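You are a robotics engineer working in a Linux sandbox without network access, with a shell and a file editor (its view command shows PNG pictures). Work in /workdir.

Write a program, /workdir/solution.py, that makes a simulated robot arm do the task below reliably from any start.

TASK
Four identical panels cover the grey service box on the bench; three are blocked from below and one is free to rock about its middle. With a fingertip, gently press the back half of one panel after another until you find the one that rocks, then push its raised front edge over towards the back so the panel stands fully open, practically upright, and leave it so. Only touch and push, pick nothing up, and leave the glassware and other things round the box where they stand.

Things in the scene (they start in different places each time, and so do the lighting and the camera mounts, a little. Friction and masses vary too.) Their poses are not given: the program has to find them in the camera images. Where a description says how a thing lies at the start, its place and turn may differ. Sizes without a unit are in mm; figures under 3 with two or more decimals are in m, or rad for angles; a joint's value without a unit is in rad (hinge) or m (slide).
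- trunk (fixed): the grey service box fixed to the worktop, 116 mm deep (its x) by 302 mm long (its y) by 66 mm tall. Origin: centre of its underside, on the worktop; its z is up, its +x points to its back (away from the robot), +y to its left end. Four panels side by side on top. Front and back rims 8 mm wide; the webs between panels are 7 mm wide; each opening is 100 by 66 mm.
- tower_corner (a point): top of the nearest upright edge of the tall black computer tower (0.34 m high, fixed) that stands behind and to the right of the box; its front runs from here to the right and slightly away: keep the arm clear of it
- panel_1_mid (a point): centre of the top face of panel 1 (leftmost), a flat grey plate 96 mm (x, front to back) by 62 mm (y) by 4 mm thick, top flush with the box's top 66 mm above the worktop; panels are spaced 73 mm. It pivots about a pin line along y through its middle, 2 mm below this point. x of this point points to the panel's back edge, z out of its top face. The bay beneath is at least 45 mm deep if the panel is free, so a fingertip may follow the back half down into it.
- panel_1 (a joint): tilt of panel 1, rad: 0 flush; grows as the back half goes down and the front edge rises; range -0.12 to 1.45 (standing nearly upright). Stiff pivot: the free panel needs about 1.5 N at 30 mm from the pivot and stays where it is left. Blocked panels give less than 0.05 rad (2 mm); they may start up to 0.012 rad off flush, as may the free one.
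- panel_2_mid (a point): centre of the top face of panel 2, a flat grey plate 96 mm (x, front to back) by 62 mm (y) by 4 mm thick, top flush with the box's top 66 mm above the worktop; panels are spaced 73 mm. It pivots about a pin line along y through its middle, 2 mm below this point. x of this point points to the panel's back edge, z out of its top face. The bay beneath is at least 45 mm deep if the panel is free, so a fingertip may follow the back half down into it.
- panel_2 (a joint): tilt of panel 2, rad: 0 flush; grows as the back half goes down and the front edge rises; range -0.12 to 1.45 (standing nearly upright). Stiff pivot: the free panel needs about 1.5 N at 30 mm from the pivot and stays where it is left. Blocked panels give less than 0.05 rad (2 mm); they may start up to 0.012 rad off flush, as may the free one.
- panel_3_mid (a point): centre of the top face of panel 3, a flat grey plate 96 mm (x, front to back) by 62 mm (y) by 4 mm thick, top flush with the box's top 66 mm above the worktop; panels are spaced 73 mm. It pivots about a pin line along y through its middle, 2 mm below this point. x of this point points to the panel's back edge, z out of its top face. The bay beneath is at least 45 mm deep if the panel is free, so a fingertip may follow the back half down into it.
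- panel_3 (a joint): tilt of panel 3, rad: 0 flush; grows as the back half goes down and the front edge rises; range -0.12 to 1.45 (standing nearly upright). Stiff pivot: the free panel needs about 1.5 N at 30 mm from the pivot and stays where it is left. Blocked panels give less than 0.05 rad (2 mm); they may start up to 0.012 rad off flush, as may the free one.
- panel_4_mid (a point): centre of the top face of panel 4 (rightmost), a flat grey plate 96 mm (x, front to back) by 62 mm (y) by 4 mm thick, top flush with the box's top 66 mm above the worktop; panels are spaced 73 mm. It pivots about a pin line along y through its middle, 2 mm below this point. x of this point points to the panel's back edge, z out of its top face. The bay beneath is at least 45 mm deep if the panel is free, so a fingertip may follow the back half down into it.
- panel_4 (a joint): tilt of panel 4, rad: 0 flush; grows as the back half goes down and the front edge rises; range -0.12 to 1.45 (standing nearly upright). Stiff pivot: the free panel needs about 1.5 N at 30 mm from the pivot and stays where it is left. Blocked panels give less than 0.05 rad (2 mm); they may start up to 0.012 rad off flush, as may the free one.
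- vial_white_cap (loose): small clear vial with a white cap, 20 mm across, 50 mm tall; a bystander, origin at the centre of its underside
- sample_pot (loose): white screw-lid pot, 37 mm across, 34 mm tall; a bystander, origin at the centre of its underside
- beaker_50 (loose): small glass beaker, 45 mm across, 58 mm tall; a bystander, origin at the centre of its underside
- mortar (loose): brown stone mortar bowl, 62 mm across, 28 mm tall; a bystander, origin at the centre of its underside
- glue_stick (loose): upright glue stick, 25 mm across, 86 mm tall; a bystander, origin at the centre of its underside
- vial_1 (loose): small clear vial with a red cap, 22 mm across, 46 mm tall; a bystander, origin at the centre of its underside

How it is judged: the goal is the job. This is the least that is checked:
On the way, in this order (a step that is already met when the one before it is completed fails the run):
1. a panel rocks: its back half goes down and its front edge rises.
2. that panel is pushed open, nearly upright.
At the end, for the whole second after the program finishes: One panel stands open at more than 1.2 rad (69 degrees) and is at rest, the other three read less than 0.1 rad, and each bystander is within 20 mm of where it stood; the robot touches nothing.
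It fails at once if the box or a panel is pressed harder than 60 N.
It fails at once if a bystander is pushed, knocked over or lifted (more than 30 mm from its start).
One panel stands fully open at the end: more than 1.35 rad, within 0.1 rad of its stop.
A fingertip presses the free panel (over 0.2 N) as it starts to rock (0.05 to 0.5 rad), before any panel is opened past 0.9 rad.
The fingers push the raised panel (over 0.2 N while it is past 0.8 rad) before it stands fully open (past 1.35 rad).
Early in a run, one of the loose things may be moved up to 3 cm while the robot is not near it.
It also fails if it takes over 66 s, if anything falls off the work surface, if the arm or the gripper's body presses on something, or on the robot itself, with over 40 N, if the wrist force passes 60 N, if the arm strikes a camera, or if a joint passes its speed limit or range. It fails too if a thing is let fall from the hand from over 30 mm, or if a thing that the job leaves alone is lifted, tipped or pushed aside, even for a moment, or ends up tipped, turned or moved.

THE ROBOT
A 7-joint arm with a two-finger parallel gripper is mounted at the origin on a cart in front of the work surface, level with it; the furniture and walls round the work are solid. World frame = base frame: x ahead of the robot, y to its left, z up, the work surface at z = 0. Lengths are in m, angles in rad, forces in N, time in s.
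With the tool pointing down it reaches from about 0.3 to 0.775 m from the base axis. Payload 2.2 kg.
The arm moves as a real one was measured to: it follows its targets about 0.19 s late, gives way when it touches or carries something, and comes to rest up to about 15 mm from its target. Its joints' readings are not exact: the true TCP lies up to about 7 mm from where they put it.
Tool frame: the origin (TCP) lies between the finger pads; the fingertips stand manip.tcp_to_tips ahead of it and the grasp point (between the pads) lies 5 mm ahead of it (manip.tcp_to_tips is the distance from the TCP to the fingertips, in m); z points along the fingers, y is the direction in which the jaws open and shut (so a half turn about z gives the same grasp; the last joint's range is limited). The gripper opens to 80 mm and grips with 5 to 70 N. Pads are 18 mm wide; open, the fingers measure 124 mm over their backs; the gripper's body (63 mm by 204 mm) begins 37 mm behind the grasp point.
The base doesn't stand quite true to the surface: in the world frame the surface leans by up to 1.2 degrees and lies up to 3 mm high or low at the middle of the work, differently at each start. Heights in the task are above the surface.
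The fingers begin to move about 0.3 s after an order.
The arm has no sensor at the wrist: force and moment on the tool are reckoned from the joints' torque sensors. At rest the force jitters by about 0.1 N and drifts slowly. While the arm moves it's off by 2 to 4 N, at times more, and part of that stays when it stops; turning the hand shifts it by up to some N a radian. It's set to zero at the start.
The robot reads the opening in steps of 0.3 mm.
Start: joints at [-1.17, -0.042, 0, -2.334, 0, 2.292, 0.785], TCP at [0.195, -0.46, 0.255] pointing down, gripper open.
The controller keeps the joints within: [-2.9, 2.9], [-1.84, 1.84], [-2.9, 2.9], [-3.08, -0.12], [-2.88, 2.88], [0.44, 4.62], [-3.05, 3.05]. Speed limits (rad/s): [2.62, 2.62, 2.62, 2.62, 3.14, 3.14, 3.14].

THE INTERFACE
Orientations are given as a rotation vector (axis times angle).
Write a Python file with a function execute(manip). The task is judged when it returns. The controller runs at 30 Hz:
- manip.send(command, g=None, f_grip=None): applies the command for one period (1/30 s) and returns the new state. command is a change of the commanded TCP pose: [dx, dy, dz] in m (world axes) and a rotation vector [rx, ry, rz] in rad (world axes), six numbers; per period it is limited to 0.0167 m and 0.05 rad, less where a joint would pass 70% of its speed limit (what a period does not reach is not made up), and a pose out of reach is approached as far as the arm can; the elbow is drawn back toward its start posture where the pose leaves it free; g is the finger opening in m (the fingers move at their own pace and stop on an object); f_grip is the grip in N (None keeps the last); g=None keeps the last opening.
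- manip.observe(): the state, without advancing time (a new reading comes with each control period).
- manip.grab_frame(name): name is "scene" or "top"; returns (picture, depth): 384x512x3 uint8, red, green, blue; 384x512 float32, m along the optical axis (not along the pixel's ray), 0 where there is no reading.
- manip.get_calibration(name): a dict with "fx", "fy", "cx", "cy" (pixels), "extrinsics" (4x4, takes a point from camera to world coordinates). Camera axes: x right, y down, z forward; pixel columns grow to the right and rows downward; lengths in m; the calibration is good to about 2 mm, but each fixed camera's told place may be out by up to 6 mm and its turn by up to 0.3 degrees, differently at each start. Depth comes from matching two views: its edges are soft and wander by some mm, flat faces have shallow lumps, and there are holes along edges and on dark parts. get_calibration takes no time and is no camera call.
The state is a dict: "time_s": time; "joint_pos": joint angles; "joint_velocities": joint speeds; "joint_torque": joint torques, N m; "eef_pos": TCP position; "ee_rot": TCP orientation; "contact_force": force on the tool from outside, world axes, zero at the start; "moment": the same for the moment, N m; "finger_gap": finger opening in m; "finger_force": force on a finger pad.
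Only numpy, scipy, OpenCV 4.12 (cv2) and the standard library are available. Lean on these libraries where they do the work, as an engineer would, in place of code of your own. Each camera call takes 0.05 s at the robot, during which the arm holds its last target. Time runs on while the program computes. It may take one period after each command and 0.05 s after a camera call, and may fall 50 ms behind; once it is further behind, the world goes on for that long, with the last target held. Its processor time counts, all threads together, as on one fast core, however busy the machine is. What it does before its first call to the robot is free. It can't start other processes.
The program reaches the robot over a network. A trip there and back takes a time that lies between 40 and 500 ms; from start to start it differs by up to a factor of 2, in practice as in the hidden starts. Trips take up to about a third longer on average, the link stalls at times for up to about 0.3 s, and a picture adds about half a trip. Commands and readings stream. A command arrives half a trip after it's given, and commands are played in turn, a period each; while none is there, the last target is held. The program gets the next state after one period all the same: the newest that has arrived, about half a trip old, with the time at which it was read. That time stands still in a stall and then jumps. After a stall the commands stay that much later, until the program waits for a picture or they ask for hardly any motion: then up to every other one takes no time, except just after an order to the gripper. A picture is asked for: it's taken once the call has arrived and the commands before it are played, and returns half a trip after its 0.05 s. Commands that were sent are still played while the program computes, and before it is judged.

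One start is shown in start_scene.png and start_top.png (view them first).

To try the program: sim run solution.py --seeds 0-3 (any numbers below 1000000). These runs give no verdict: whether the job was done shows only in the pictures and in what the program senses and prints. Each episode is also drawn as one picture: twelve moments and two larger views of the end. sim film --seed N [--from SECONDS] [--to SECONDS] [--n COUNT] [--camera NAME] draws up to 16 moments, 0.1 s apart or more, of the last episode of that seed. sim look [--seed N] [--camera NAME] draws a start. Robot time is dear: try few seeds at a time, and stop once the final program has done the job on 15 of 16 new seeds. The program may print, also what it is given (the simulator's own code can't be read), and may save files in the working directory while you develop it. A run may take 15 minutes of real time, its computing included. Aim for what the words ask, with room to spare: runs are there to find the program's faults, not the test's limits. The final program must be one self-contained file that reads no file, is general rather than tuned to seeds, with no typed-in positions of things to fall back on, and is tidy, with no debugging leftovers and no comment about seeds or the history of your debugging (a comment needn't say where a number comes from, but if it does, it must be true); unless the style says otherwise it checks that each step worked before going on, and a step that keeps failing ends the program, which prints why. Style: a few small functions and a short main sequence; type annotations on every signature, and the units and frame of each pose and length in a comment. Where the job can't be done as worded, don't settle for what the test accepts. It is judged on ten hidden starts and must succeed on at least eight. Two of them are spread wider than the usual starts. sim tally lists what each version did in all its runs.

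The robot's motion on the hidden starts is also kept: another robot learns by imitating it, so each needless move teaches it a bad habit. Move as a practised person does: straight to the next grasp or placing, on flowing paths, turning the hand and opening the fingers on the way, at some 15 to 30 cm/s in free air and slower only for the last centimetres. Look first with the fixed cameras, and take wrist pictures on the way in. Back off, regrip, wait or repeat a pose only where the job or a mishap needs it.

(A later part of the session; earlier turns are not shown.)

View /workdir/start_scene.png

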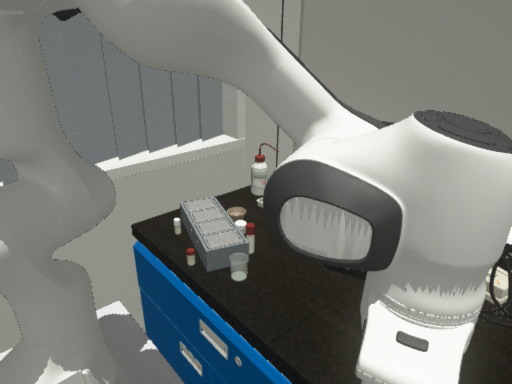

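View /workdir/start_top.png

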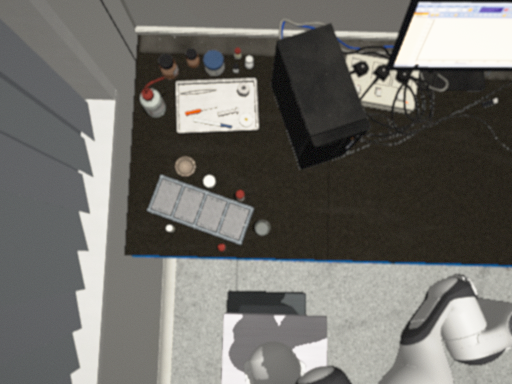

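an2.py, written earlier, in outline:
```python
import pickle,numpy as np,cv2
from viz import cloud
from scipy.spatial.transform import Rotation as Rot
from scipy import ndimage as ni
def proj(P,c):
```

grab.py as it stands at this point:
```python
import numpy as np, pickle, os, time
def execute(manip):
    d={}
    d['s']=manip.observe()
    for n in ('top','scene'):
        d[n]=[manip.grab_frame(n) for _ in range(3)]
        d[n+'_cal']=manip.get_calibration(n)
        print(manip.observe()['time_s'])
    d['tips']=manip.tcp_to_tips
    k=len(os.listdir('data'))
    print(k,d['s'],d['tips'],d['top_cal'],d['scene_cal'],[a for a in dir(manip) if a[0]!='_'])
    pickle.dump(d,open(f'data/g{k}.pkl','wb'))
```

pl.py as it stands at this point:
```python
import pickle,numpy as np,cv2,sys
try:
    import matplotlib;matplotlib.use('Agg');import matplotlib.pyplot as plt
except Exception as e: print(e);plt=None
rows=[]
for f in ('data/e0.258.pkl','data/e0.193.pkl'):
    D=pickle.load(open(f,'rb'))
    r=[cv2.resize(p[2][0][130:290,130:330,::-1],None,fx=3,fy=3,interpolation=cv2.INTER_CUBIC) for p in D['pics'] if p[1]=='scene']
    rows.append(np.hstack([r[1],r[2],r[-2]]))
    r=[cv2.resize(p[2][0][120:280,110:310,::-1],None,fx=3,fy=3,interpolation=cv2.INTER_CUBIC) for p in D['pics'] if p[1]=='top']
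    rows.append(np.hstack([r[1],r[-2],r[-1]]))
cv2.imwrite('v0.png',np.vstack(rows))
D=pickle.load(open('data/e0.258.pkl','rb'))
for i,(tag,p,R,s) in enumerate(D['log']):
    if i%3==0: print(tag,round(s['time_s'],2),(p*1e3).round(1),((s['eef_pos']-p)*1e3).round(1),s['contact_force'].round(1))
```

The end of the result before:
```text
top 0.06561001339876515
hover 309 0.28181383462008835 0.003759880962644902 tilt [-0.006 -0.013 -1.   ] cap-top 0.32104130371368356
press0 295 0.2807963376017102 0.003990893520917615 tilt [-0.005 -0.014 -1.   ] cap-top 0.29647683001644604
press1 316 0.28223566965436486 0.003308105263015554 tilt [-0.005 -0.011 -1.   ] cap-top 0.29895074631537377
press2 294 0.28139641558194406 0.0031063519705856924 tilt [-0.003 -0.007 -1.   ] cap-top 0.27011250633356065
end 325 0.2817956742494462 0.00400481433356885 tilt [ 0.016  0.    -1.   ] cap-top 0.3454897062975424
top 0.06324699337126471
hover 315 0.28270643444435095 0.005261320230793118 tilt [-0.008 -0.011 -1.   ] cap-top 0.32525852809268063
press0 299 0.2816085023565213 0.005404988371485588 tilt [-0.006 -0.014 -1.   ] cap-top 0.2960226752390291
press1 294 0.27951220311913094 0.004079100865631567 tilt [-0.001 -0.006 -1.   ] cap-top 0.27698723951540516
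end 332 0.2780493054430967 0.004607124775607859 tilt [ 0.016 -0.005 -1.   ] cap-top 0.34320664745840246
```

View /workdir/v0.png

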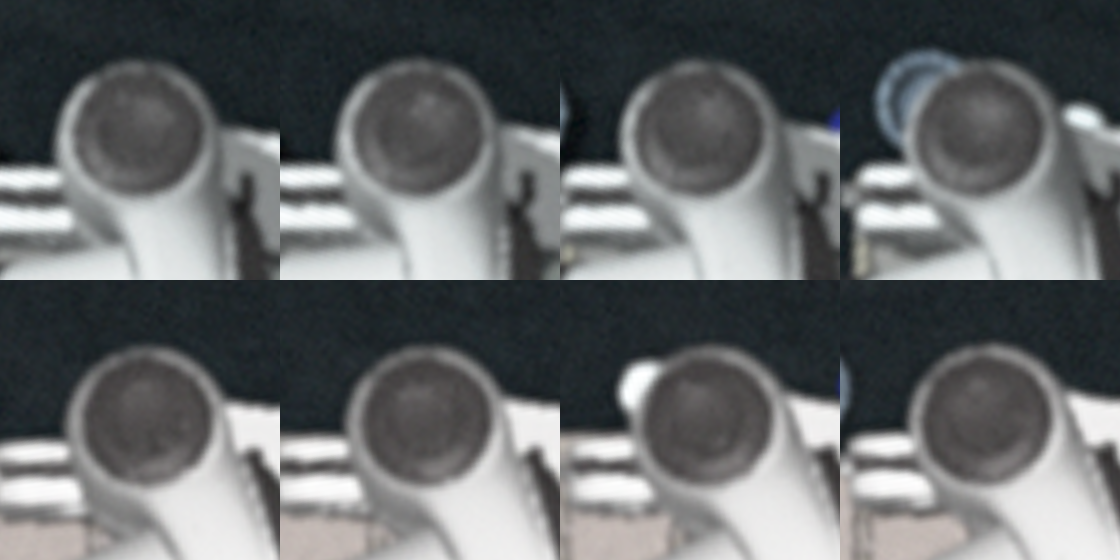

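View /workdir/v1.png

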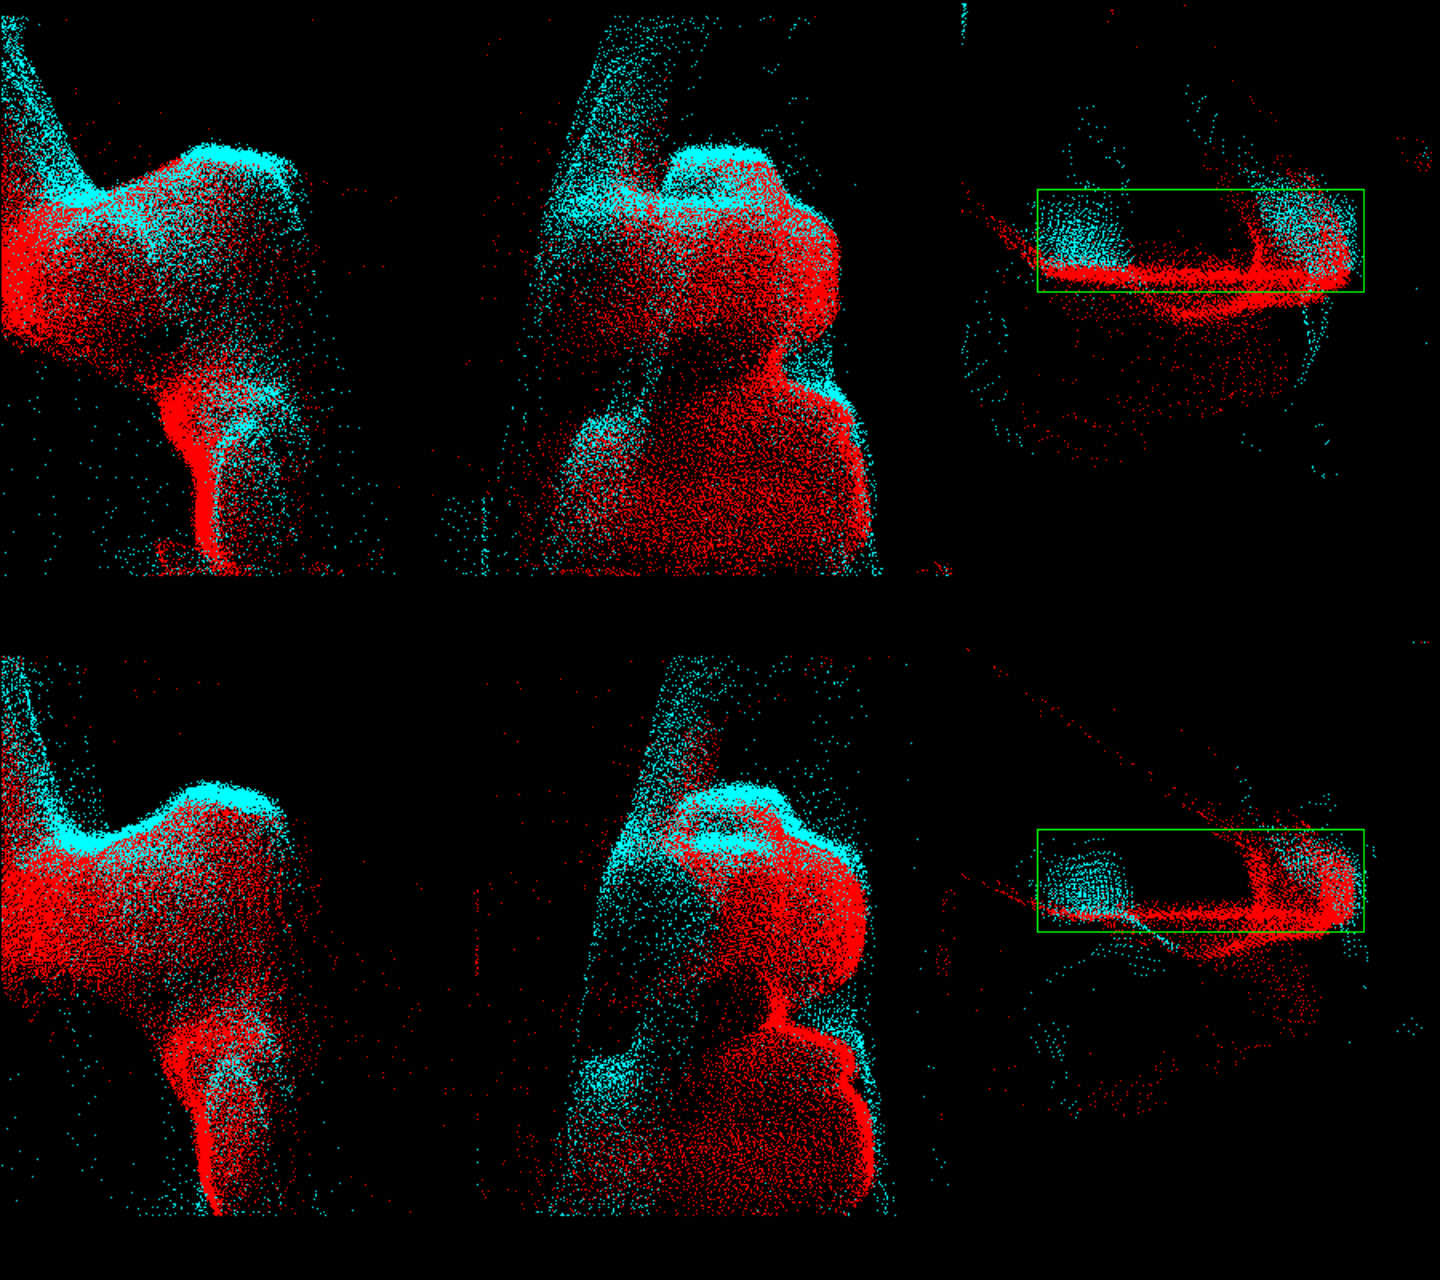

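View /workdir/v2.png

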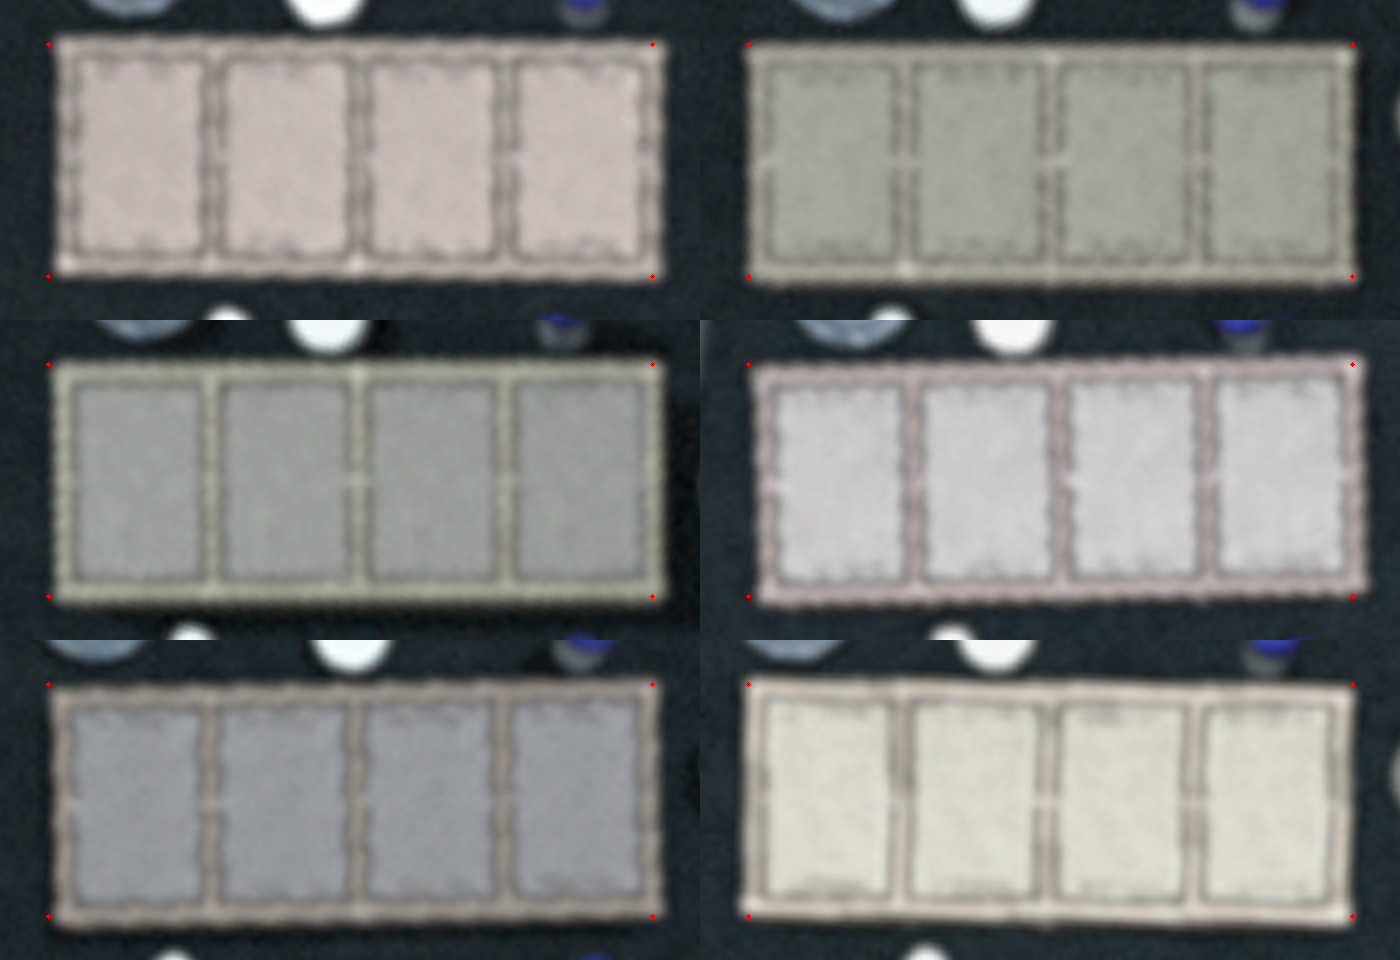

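```bash
cd /workdir; cat > solution.py <<'E'
"""Find the one panel of the service box that rocks, and push it fully open.

Lengths are in m, angles in rad, forces in N and times in s. Two frames are used:
  world: the robot's base frame.
  box:   origin at the centre of the box's top face, x to its back, y to its left, z up.
The hand points down with its fingers shut. The "tip" is the middle of the fingertips and
the "turn" is the hand's angle about the box's z, 0 with its body along the box's length.
"""
from dataclasses import dataclass
from typing import Any

import cv2
import numpy as np
from scipy.interpolate import BSpline
from scipy.ndimage import map_coordinates
from scipy.optimize import least_squares, minimize
from scipy.spatial import cKDTree
from scipy.spatial.transform import Rotation

# The box (m, box frame).
BOX_HALF = np.array([0.058, 0.151])
BOX_HEIGHT = 0.066
PANEL_Y = {4: -0.1095, 3: -0.0365, 2: 0.0365, 1: 0.1095}  # in the order the arm meets them
PANEL_HALF = np.array([0.048, 0.031, 0.002])  # the pin lies half a thickness below the top
STOP_ANGLE = 1.45  # rad

# The hand (m, tool frame).
TIP_HALF = np.array([0.009, 0.008])
HAND_OUTLINE = np.array([[-0.032, -0.04], [-0.025, -0.102], [0.025, -0.102], [0.032, -0.04],
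                         [0.055, 0.04], [0.05, 0.075], [0.025, 0.102], [-0.025, 0.102],
                         [-0.032, 0.04]])
CAP_CENTRE = np.array([0.0, 0.0, -0.283])  # the dark round cap on top of the wrist
CAP_RADIUS = 0.033

# The motion (m, box frame; m/s).
PERIOD = 1 / 30  # s
FREE_SPEED, NEAR_SPEED, PUSH_SPEED, TOUCH_SPEED = 0.30, 0.18, 0.05, 0.018
ACCELERATION = 0.7  # m/s^2
TURN_RATE = 1.3  # rad/s
LAG = 0.2  # s the tip runs on after the order to turn back
HOVER = 0.025  # tip height for crossing the shut panels
CLEARANCE = 0.015  # kept between the hand and the wall or the tower
PRESS_LEVER = 0.018  # from the pin to the near side of the pressing fingertips
PRESS_FORCES = (5.0, 9.0)  # N that mark a panel as blocked, in the first and second round
STOP_FORCE = 5.0  # N that mark the panel's stop


class StepFailed(Exception):
    """A step of the job did not work; the message says why."""


@dataclass
class Box:
    """Pose of the box frame in the world (origin in m)."""
    origin: np.ndarray
    rotation: Rotation

    def to_world(self, points: np.ndarray) -> np.ndarray:
        return self.rotation.apply(points) + self.origin

    def from_world(self, points: np.ndarray) -> np.ndarray:
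        return self.rotation.inv().apply(points - self.origin)


@dataclass
class Stance:
    """How the hand works on one panel: the tip's y (m, box frame) and the turn (rad)."""
    panel: int
    y: float
    turn: float

    @property
    def tip_reach(self) -> float:
        """Half the fingertips' extent along the box's x (m)."""
        return float(TIP_HALF @ np.abs([np.cos(self.turn), np.sin(self.turn)]))

    @property
    def press_x(self) -> float:
        """The tip's x (m, box frame) for pressing the back half."""
        return PRESS_LEVER + self.tip_reach

    @property
    def front_x(self) -> float:
        """The tip's x (m, box frame) for coming down in front of the raised edge."""
        return -PANEL_HALF[0] - self.tip_reach - 0.004

    @property
    def press_depth(self) -> float:
        """Depth of the press (m); less if the turned hand lies over the rising edge."""
        return 0.015 if abs(self.turn) < 0.4 else 0.012


class Picture:
    """One camera frame, with its depth as points (m, world frame; NaN without a reading)."""

    def __init__(self, manip: Any, camera: str) -> None:
        colour, depth = manip.grab_frame(camera)
        calibration = manip.get_calibration(camera)
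        self.grey = colour.mean(axis=2)
        self.focal = np.array([calibration["fx"], calibration["fy"]])
        self.centre = np.array([calibration["cx"], calibration["cy"]])
        self.axes, self.eye = calibration["extrinsics"][:3, :3], calibration["extrinsics"][:3, 3]
        pixels = np.dstack(np.indices(depth.shape)[::-1])
        rays = np.dstack([(pixels - self.centre) / self.focal, np.ones(depth.shape)])
        self.points = (rays * np.where(depth > 0, depth, np.nan)[..., None]) @ self.axes.T + self.eye

    def brightness(self, points: np.ndarray) -> np.ndarray:
        """Grey level at which the points (m, world frame) appear."""
        local = (points - self.eye) @ self.axes
        pixels = local[..., :2] / local[..., 2:] * self.focal + self.centre
        return map_coordinates(self.grey, [pixels[..., 1], pixels[..., 0]], order=1, mode="nearest")


class Arm:
    """Streams poses of the tip and reads its place and force, all in the box frame."""

    def __init__(self, manip: Any, box: Box) -> None:
        self.manip, self.box = manip, box
        self.state = manip.observe()
        self.to_tip = np.array([0.0, 0.0, manip.tcp_to_tips])  # m, tool frame
        self.tcp_target = np.array(self.state["eef_pos"])  # m, world frame
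        self.rotation_target = Rotation.from_rotvec(self.state["ee_rot"])  # world frame
        tool_x = (box.rotation.inv() * self.rotation_target).apply([1.0, 0.0, 0.0])
        self.turn = float(np.arctan2(tool_x[1], tool_x[0]))

    def tool_point(self, point: np.ndarray) -> np.ndarray:
        """Where the joints put a point of the tool frame (m, world frame)."""
        return self.state["eef_pos"] + Rotation.from_rotvec(self.state["ee_rot"]).apply(point)

    @property
    def tip(self) -> np.ndarray:
        return self.box.from_world(self.tool_point(self.to_tip))

    @property
    def target(self) -> np.ndarray:
        return self.box.from_world(self.tcp_target + self.rotation_target.apply(self.to_tip))

    @property
    def force(self) -> np.ndarray:
        return self.box.rotation.inv().apply(self.state["contact_force"])

    def step(self, tip: np.ndarray, turn: float) -> None:
        """Command the tip (m, box frame) and the turn for one period."""
        rotation = self.box.rotation * Rotation.from_euler("xz", [np.pi, turn])
        tcp = self.box.to_world(tip) - rotation.apply(self.to_tip)
        command = np.r_[tcp - self.tcp_target, (rotation * self.rotation_target.inv()).as_rotvec()]
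        self.state = self.manip.send(command, g=0.0, f_grip=20.0)
        self.tcp_target, self.rotation_target, self.turn = tcp, rotation, turn

    def glide(self, corners: list, turn: float, speed: float,
              start_speed: float = 0.0, end_speed: float = 0.0) -> None:
        """Move the tip to the last of the corners (m, box frame), rounding the others."""
        corners = np.vstack([self.target, *corners])
        knots = np.r_[0, 0, np.linspace(0, 1, len(corners) - 1), 1, 1]
        path = BSpline(knots, corners, 2)(np.linspace(0, 1, 400))
        along = np.r_[0, np.cumsum(np.linalg.norm(np.diff(path, axis=0), axis=1))]
        share = np.clip(along / (0.8 * along[-1]), 0, 1)
        turns = self.turn + (turn - self.turn) * share ** 2 * (3 - 2 * share)
        middle = (along[1:] + along[:-1]) / 2
        speeds = np.sqrt(np.minimum(start_speed ** 2 + 2 * ACCELERATION * middle,
                                    end_speed ** 2 + ACCELERATION * (along[-1] - middle)))
        times = np.r_[0, np.cumsum(np.maximum(np.diff(along) / np.minimum(speeds, speed),
                                              np.abs(np.diff(turns)) / TURN_RATE))]
        for time in np.linspace(0, times[-1], int(np.ceil(times[-1] / PERIOD)) + 1)[1:]:
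            self.step(np.array([np.interp(time, times, axis) for axis in path.T]),
                      float(np.interp(time, times, turns)))

    def stands_still(self, axis: int, readings: list) -> bool:
        """Add the newest reading to the list; True if the tip has stopped along the box's axis."""
        now = self.state["time_s"]
        readings.append((now, self.tip[axis]))
        earlier = [place for time, place in readings if time < now - 0.09]
        return bool(earlier) and abs(earlier[-1] - self.tip[axis]) < 0.0005


def outline_points(corners: np.ndarray, count: int) -> np.ndarray:
    """The given number of points along each side of a polygon (m, the corners' frame)."""
    return np.linspace(corners, np.roll(corners, -1, axis=0), count, endpoint=False).reshape(-1, 2)


def box_top_points(picture: Picture) -> np.ndarray:
    """Points (m, world frame) of the bright patch at the box's height that has the box's size."""
    height = picture.points[..., 2]
    level = np.abs(height - BOX_HEIGHT) < 0.025
    bench_grey = np.median(picture.grey[np.abs(height) < 0.015])
    mask = (level & (picture.grey > 1.5 * bench_grey)).astype(np.uint8)
    mask = cv2.morphologyEx(mask, cv2.MORPH_CLOSE, np.ones((5, 5)))
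    mask = cv2.morphologyEx(mask, cv2.MORPH_OPEN, cv2.getStructuringElement(cv2.MORPH_ELLIPSE, (19, 19)))
    count, labels = cv2.connectedComponents(mask)
    for label in range(1, count):
        patch = picture.points[(labels == label) & level]
        size = np.sort(cv2.minAreaRect(patch[:, :2].astype(np.float32))[1])
        if np.all(np.abs(size - 2 * BOX_HALF) < 0.035):
            return patch
    raise StepFailed("the top camera shows nothing of the box's size")


def bench_lean(picture: Picture, near: np.ndarray) -> Rotation:
    """Lean of the worktop in the world frame, fitted round a point (m, world frame)."""
    points = picture.points[::3, ::3].reshape(-1, 3) - [near[0], near[1], 0.0]
    points = points[(np.hypot(points[:, 0], points[:, 1]) < 0.35) & (np.abs(points[:, 2]) < 0.025)]
    terms = np.c_[points[:, :2], np.ones(len(points))]
    slope = least_squares(lambda plane: terms @ plane - points[:, 2], np.zeros(3),
                          loss="cauchy", f_scale=0.004).x
    return Rotation.from_rotvec([slope[1], -slope[0], 0.0])


def find_box(picture: Picture) -> Box:
    """Place the box roughly by depth, then fit its outline to the picture's edges."""
    patch = box_top_points(picture)
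    centre = np.median(patch, axis=0)
    lean = bench_lean(picture, centre)
    long_axis = np.linalg.eigh(np.cov(patch[:, :2].T))[1][:, 1]
    signs = np.array([[1, 1], [1, -1], [-1, -1], [-1, 1]])
    inner, outer = (np.pad(outline_points(signs * (BOX_HALF + edge), 40), ((0, 0), (0, 1)))
                    for edge in (-0.003, 0.003))

    def placed(guess: np.ndarray) -> Box:
        return Box(centre + [guess[0], guess[1], 0.0], lean * Rotation.from_euler("z", guess[2]))

    def misfit(guess: np.ndarray) -> float:
        box = placed(guess)
        return np.mean(picture.brightness(box.to_world(outer)) - picture.brightness(box.to_world(inner)))

    start = np.array([0.0, 0.0, np.arctan(-long_axis[0] / long_axis[1])])
    simplex = start + np.vstack([np.zeros(3), np.diag([0.004, 0.004, 0.03])])
    fit = minimize(misfit, start, method="Nelder-Mead",
                   options={"initial_simplex": simplex, "xatol": 3e-4, "fatol": 0.1})
    return placed(fit.x)


def tall_things(picture: Picture, box: Box) -> cKDTree:
    """Footprint (m, box frame) of what stands high enough near the box to meet the hand."""
    tall = cv2.medianBlur((picture.points[..., 2] > box.origin[2] + 0.045).astype(np.uint8), 3)
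    points = picture.points[(tall > 0) & (picture.points[..., 2] > box.origin[2] + 0.045)]
    footprint = box.from_world(points)[:, :2]
    return cKDTree(footprint[np.linalg.norm(footprint, axis=1) < 0.35])


def choose_stance(panel: int, obstacles: cKDTree) -> Stance:
    """The least turned stance that keeps the hand clear, or failing that the roomiest."""
    outline = outline_points(HAND_OUTLINE * [1, -1], 8) @ [1, 1j]  # pointing down mirrors y

    def room(stance: Stance) -> float:
        tips = np.linspace(stance.front_x, stance.press_x, 3) + 1j * stance.y
        swept = (outline * np.exp(1j * stance.turn) + tips[:, None]).ravel()
        return obstacles.query(np.c_[swept.real, swept.imag], distance_upper_bound=0.05)[0].min()

    stances = [Stance(panel, PANEL_Y[panel] + shift, np.radians(degrees))
               for degrees in sorted(range(-90, 91, 5), key=abs) for shift in (0.0, -0.01, 0.01)]
    stance = next((s for s in stances if room(s) >= CLEARANCE), None) or max(stances, key=room)
    if room(stance) < CLEARANCE / 3:
        raise StepFailed(f"there is no room for the hand over panel {panel}")
    return stance


def approach(arm: Arm, stance: Stance) -> None:
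    """Swing round the robot's base, above everything loose, to hover over the first panel."""
    goal = np.array([stance.press_x, stance.y, HOVER])
    start, end = arm.box.to_world(arm.target), arm.box.to_world(goal)
    halfway = (start + end) / 2
    halfway[:2] *= 1.1
    halfway[2] = start[2] - 0.03
    arm.glide([arm.box.from_world(halfway), goal + [0, 0, 0.06], goal], stance.turn, FREE_SPEED)


def camera_error(arm: Arm) -> np.ndarray:
    """Where the top camera sees the wrist's cap less where the joints put it (m, world frame)."""
    picture = Picture(arm.manip, "top")
    arm.state = arm.manip.observe()
    expected = arm.tool_point(CAP_CENTRE)
    angles = np.linspace(0, 2 * np.pi, 36, endpoint=False)
    ring = np.c_[np.cos(angles), np.sin(angles), np.zeros(len(angles))]
    steps = np.arange(-0.025, 0.0251, 0.001)
    shifts = np.stack(np.meshgrid(steps, steps, [0.0]), axis=-1).reshape(-1, 1, 3)
    contrast = (picture.brightness(expected + shifts + ring * (CAP_RADIUS + 0.002))
                - picture.brightness(expected + shifts + ring * (CAP_RADIUS - 0.002)))
    best = np.argmax(np.sum(np.sign(contrast) * np.sqrt(np.abs(contrast)), axis=1))
    seen = expected + shifts[best, 0]
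    offsets = picture.points.reshape(-1, 3) - seen
    on_cap = (np.hypot(offsets[:, 0], offsets[:, 1]) < 0.025) & (np.abs(offsets[:, 2]) < 0.03)
    if np.mean(contrast[best] > 0) < 0.8 or on_cap.sum() < 30:
        raise StepFailed("the top camera does not show the wrist where it should be")
    ray = seen - picture.eye
    return seen + ray * np.median(offsets[on_cap, 2]) / ray[2] - expected


def align_box(arm: Arm) -> None:
    """Shift the box frame from where the camera puts it to where the arm will find it."""
    for tries_left in (2, 1, 0):
        try:
            arm.box.origin = arm.box.origin - camera_error(arm)
            return
        except StepFailed:
            if not tries_left:
                raise


def press(arm: Arm, stance: Stance, blocked_force: float) -> bool:
    """Hop to the back half of a panel and press it gently; True if it rocks."""
    spot, here = np.array([stance.press_x, stance.y]), arm.target
    landing = [[*spot, 0.012], [*spot, 0.002]]
    if np.linalg.norm(here[:2] - spot) > 0.03:
        hop = [[*here[:2], 0.008], [*here[:2], HOVER], [*spot, HOVER]]
        arm.glide(hop + landing, stance.turn, NEAR_SPEED, 0.08, TOUCH_SPEED)
    else:
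        arm.glide(landing, stance.turn, NEAR_SPEED, 0.0, TOUCH_SPEED)
    free_force, readings = arm.force[2], []
    for _ in range(round(4.0 / PERIOD)):
        tip, target = arm.tip, arm.target
        if tip[2] < -stance.press_depth + TOUCH_SPEED * LAG:
            return True
        if arm.stands_still(2, readings) and arm.force[2] - free_force > blocked_force:
            if tip[2] < -0.008:
                return True
            if tip[2] > 0.008:
                raise StepFailed(f"the hand met something above panel {stance.panel}")
            arm.box.origin = arm.box.to_world([0.0, 0.0, tip[2] + 0.0005])  # the top, by touch
            return False
        if tip[2] > 0.001:
            target[:2] += np.clip(spot - tip[:2], -0.004, 0.004) * 2.0 * PERIOD
        if tip[2] - target[2] < 0.022:
            target[2] -= TOUCH_SPEED * PERIOD
        arm.step(target, stance.turn)
    raise StepFailed(f"the press on panel {stance.panel} neither sank nor met resistance")


def find_free_panel(arm: Arm, stances: list[Stance]) -> Stance:
    """Press the panels in turn, and if none rocks, more firmly on the way back."""
    for blocked_force, order in zip(PRESS_FORCES, (stances, stances[::-1])):
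        for stance in order:
            if press(arm, stance, blocked_force):
                return stance
            print(f"panel {stance.panel} is blocked")
    raise StepFailed("none of the four panels rocks")


def front_edge(angle: float) -> tuple[float, float]:
    """x and z (m, box frame) of the underside of a panel's front edge at a tilt."""
    length, _, thickness = PANEL_HALF
    return (-length * np.cos(angle) - thickness * np.sin(angle),
            length * np.sin(angle) - thickness * np.cos(angle) - thickness)


def push_open(arm: Arm, stance: Stance, crossing_height: float) -> bool:
    """Reach over the raised edge and carry it along its arc; True if it meets its stop."""
    here, front, y = arm.target, stance.front_x, stance.y
    arm.glide([[*here[:2], crossing_height - 0.02], [here[0] - 0.02, y, crossing_height],
               [front, y, crossing_height], [front, y, 0.02], [front, y, 0.006]],
              stance.turn, NEAR_SPEED, 0.08)
    arc = [[x - stance.tip_reach, y, z - 0.014] for x, z in map(front_edge, (0.55, 0.8, 1.05, 1.3, 1.4))]
    arm.glide(arc, stance.turn, PUSH_SPEED, 0.0, TOUCH_SPEED)
    stop_x = front_edge(STOP_ANGLE)[0] - stance.tip_reach
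    free_force, readings = arm.force[0], []
    while arm.target[0] < stop_x + 0.03 and arm.tip[0] < stop_x + 0.012:
        if arm.stands_still(0, readings) and free_force - arm.force[0] > STOP_FORCE:
            return arm.tip[0] > stop_x - 0.01
        arm.step(arm.target + [TOUCH_SPEED * PERIOD, 0.0, 0.0], stance.turn)
    return False


def withdraw(arm: Arm) -> None:
    """Ease off the panel and lift the tip clear of it."""
    x, y, z = arm.tip[0] - 0.012, arm.target[1], arm.target[2]
    arm.glide([[x, y, z + 0.005], [x, y, 0.085]], arm.turn, NEAR_SPEED, 0.05)


def stands_open(arm: Arm, stance: Stance) -> bool:
    """True if the scene camera shows the panel standing over its pin."""
    picture = Picture(arm.manip, "scene")
    return True


def open_panel(arm: Arm, stance: Stance) -> None:
    """Push the rocked panel to its stop, and once more if it does not stand there."""
    for crossing_height in (0.05, 0.065):
        at_stop = push_open(arm, stance, crossing_height)
        withdraw(arm)
        if at_stop and stands_open(arm, stance):
            return
    raise StepFailed(f"panel {stance.panel} rocked but could not be pushed to its stop")


def execute(manip: Any) -> None:
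    try:
        picture = Picture(manip, "top")
        box = find_box(picture)
        obstacles = tall_things(picture, box)
        stances = [choose_stance(panel, obstacles) for panel in PANEL_Y]
        arm = Arm(manip, box)
        approach(arm, stances[0])
        align_box(arm)
        stance = find_free_panel(arm, stances)
        open_panel(arm, stance)
        print(f"panel {stance.panel} stands open")
    except StepFailed as failure:
        print(f"stopped: {failure}")
E
cat > off.py <<'E'
import pickle,time,numpy as np,cv2,solution as S
from an2 import rect
class M:
    tcp_to_tips=.0136
    def __init__(s,f,c,st=None):s.f,s.c,s.st=f,c,st
    def grab_frame(s,n):return s.f
    def get_calibration(s,n):return s.c
    def observe(s):return s.st
if __name__=='__main__':
  B=[]
  for k in range(6):
    d=pickle.load(open(f'data/g{k}.pkl','rb'))
    for f in d['top'][:2]:
        t=time.time();p=S.Picture(M(f,d['top_cal']),'top');b=S.find_box(p);t1=time.time();o=S.tall_things(p,b);st=[S.choose_stance(i,o) for i in S.PANEL_Y]
        print(k,b.origin.round(4),b.rotation.as_euler('xyz',degrees=True).round(2),[(round(s.y,3),round(np.degrees(s.turn))) for s in st],round(t1-t,3),round(time.time()-t1,3))
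    r=rect(f[0],d['top_cal'],b.origin,b.rotation,.08,.175,.0005)
    for y in S.PANEL_Y.values():cv2.rectangle(r,(int(350+2000*y-64),160-98),(int(350+2000*y+64),160+98),(0,0,255))
    B.append(r)
  cv2.imwrite('v2.png',np.hstack([np.vstack(B[:3]),np.vstack(B[3:])]))
  for f in ('data/e0.258.pkl','data/e0.193.pkl'):
    D=pickle.load(open(f,'rb'))
    for tag,n,fr,s in D['pics'][2:]:
        if n=='top':
            t=time.time();print(tag,S.camera_error(S.Arm(M(fr,D['cal']['top'],s),b)).round(4),round(time.time()-t,3))
E
python3 off.py
```

View /workdir/v2.png

```text
0 [0.4609 0.1883 0.0619] [ 0.18 -1.2  -8.31] [(-0.11, 0), (-0.036, 0), (0.036, 0), (0.11, 0)] 0.034 0.007
0 [0.4608 0.1882 0.0627] [ 0.19 -1.35 -8.31] [(-0.11, 0), (-0.036, 0), (0.036, 0), (0.11, 0)] 0.022 0.006
1 [0.4706 0.267  0.0643] [ 0.86 -0.96 15.87] [(-0.11, 0), (-0.036, 0), (0.036, 0), (0.1, 30)] 0.022 0.02
1 [0.4741 0.2544 0.0641] [ 0.78 -1.08 15.81] [(-0.11, 0), (-0.036, 0), (0.036, 0), (0.1, 0)] 0.018 0.008
2 [0.4499 0.1248 0.0611] [0.32 0.64 6.11] [(-0.11, 0), (-0.036, 0), (0.036, 0), (0.11, 0)] 0.023 0.004
2 [0.4499 0.1248 0.0618] [0.35 0.73 6.12] [(-0.11, 0), (-0.036, 0), (0.036, 0), (0.11, 0)] 0.019 0.004
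3 [0.4837 0.086  0.0707] [  0.64  -0.05 -21.88] [(-0.11, 0), (-0.036, 0), (0.036, 0), (0.11, 0)] 0.019 0.005
3 [0.4836 0.0861 0.0714] [  0.55   0.16 -21.91] [(-0.11, 0), (-0.036, 0), (0.036, 0), (0.11, 0)] 0.023 0.005
4 [0.4486 0.2836 0.0587] [ 1.34 -0.26 10.98] [(-0.11, 0), (-0.036, 0), (0.036, 0), (0.1, 45)] 0.02 0.025
4 [0.4486 0.2837 0.0589] [ 1.4  -0.15 10.98] [(-0.11, 0), (-0.036, 0), (0.036, 0), (0.1, 50)] 0.019 0.027
5 [0.4961 0.1433 0.0578] [-0.09  0.54  0.28] [(-0.11, 0), (-0.036, 0), (0.036, 0), (0.11, 0)] 0.022 0.005
5 [0.4962 0.1432 0.0575] [-0.12  0.43  0.32] [(-0.11, 0), (-0.036, 0), (0.036, 0), (0.11, 0)] 0.02 0.005
hover [ 0.0013  0.0021 -0.0014] 0.03
press0 [ 0.0015  0.0022 -0.0026] 0.025
press1 [ 0.0011  0.0011 -0.0009] 0.025
press2 [ 0.0023  0.0013 -0.0018] 0.025
end [ 0.0023  0.0013 -0.0016] 0.025
hover [-0.002  -0.003   0.0002] 0.029
press0 [-0.0019 -0.003  -0.0007] 0.024
press1 [-0.0026 -0.0029 -0.0024] 0.023
end [-0.0013 -0.0028 -0.0043] 0.022
```

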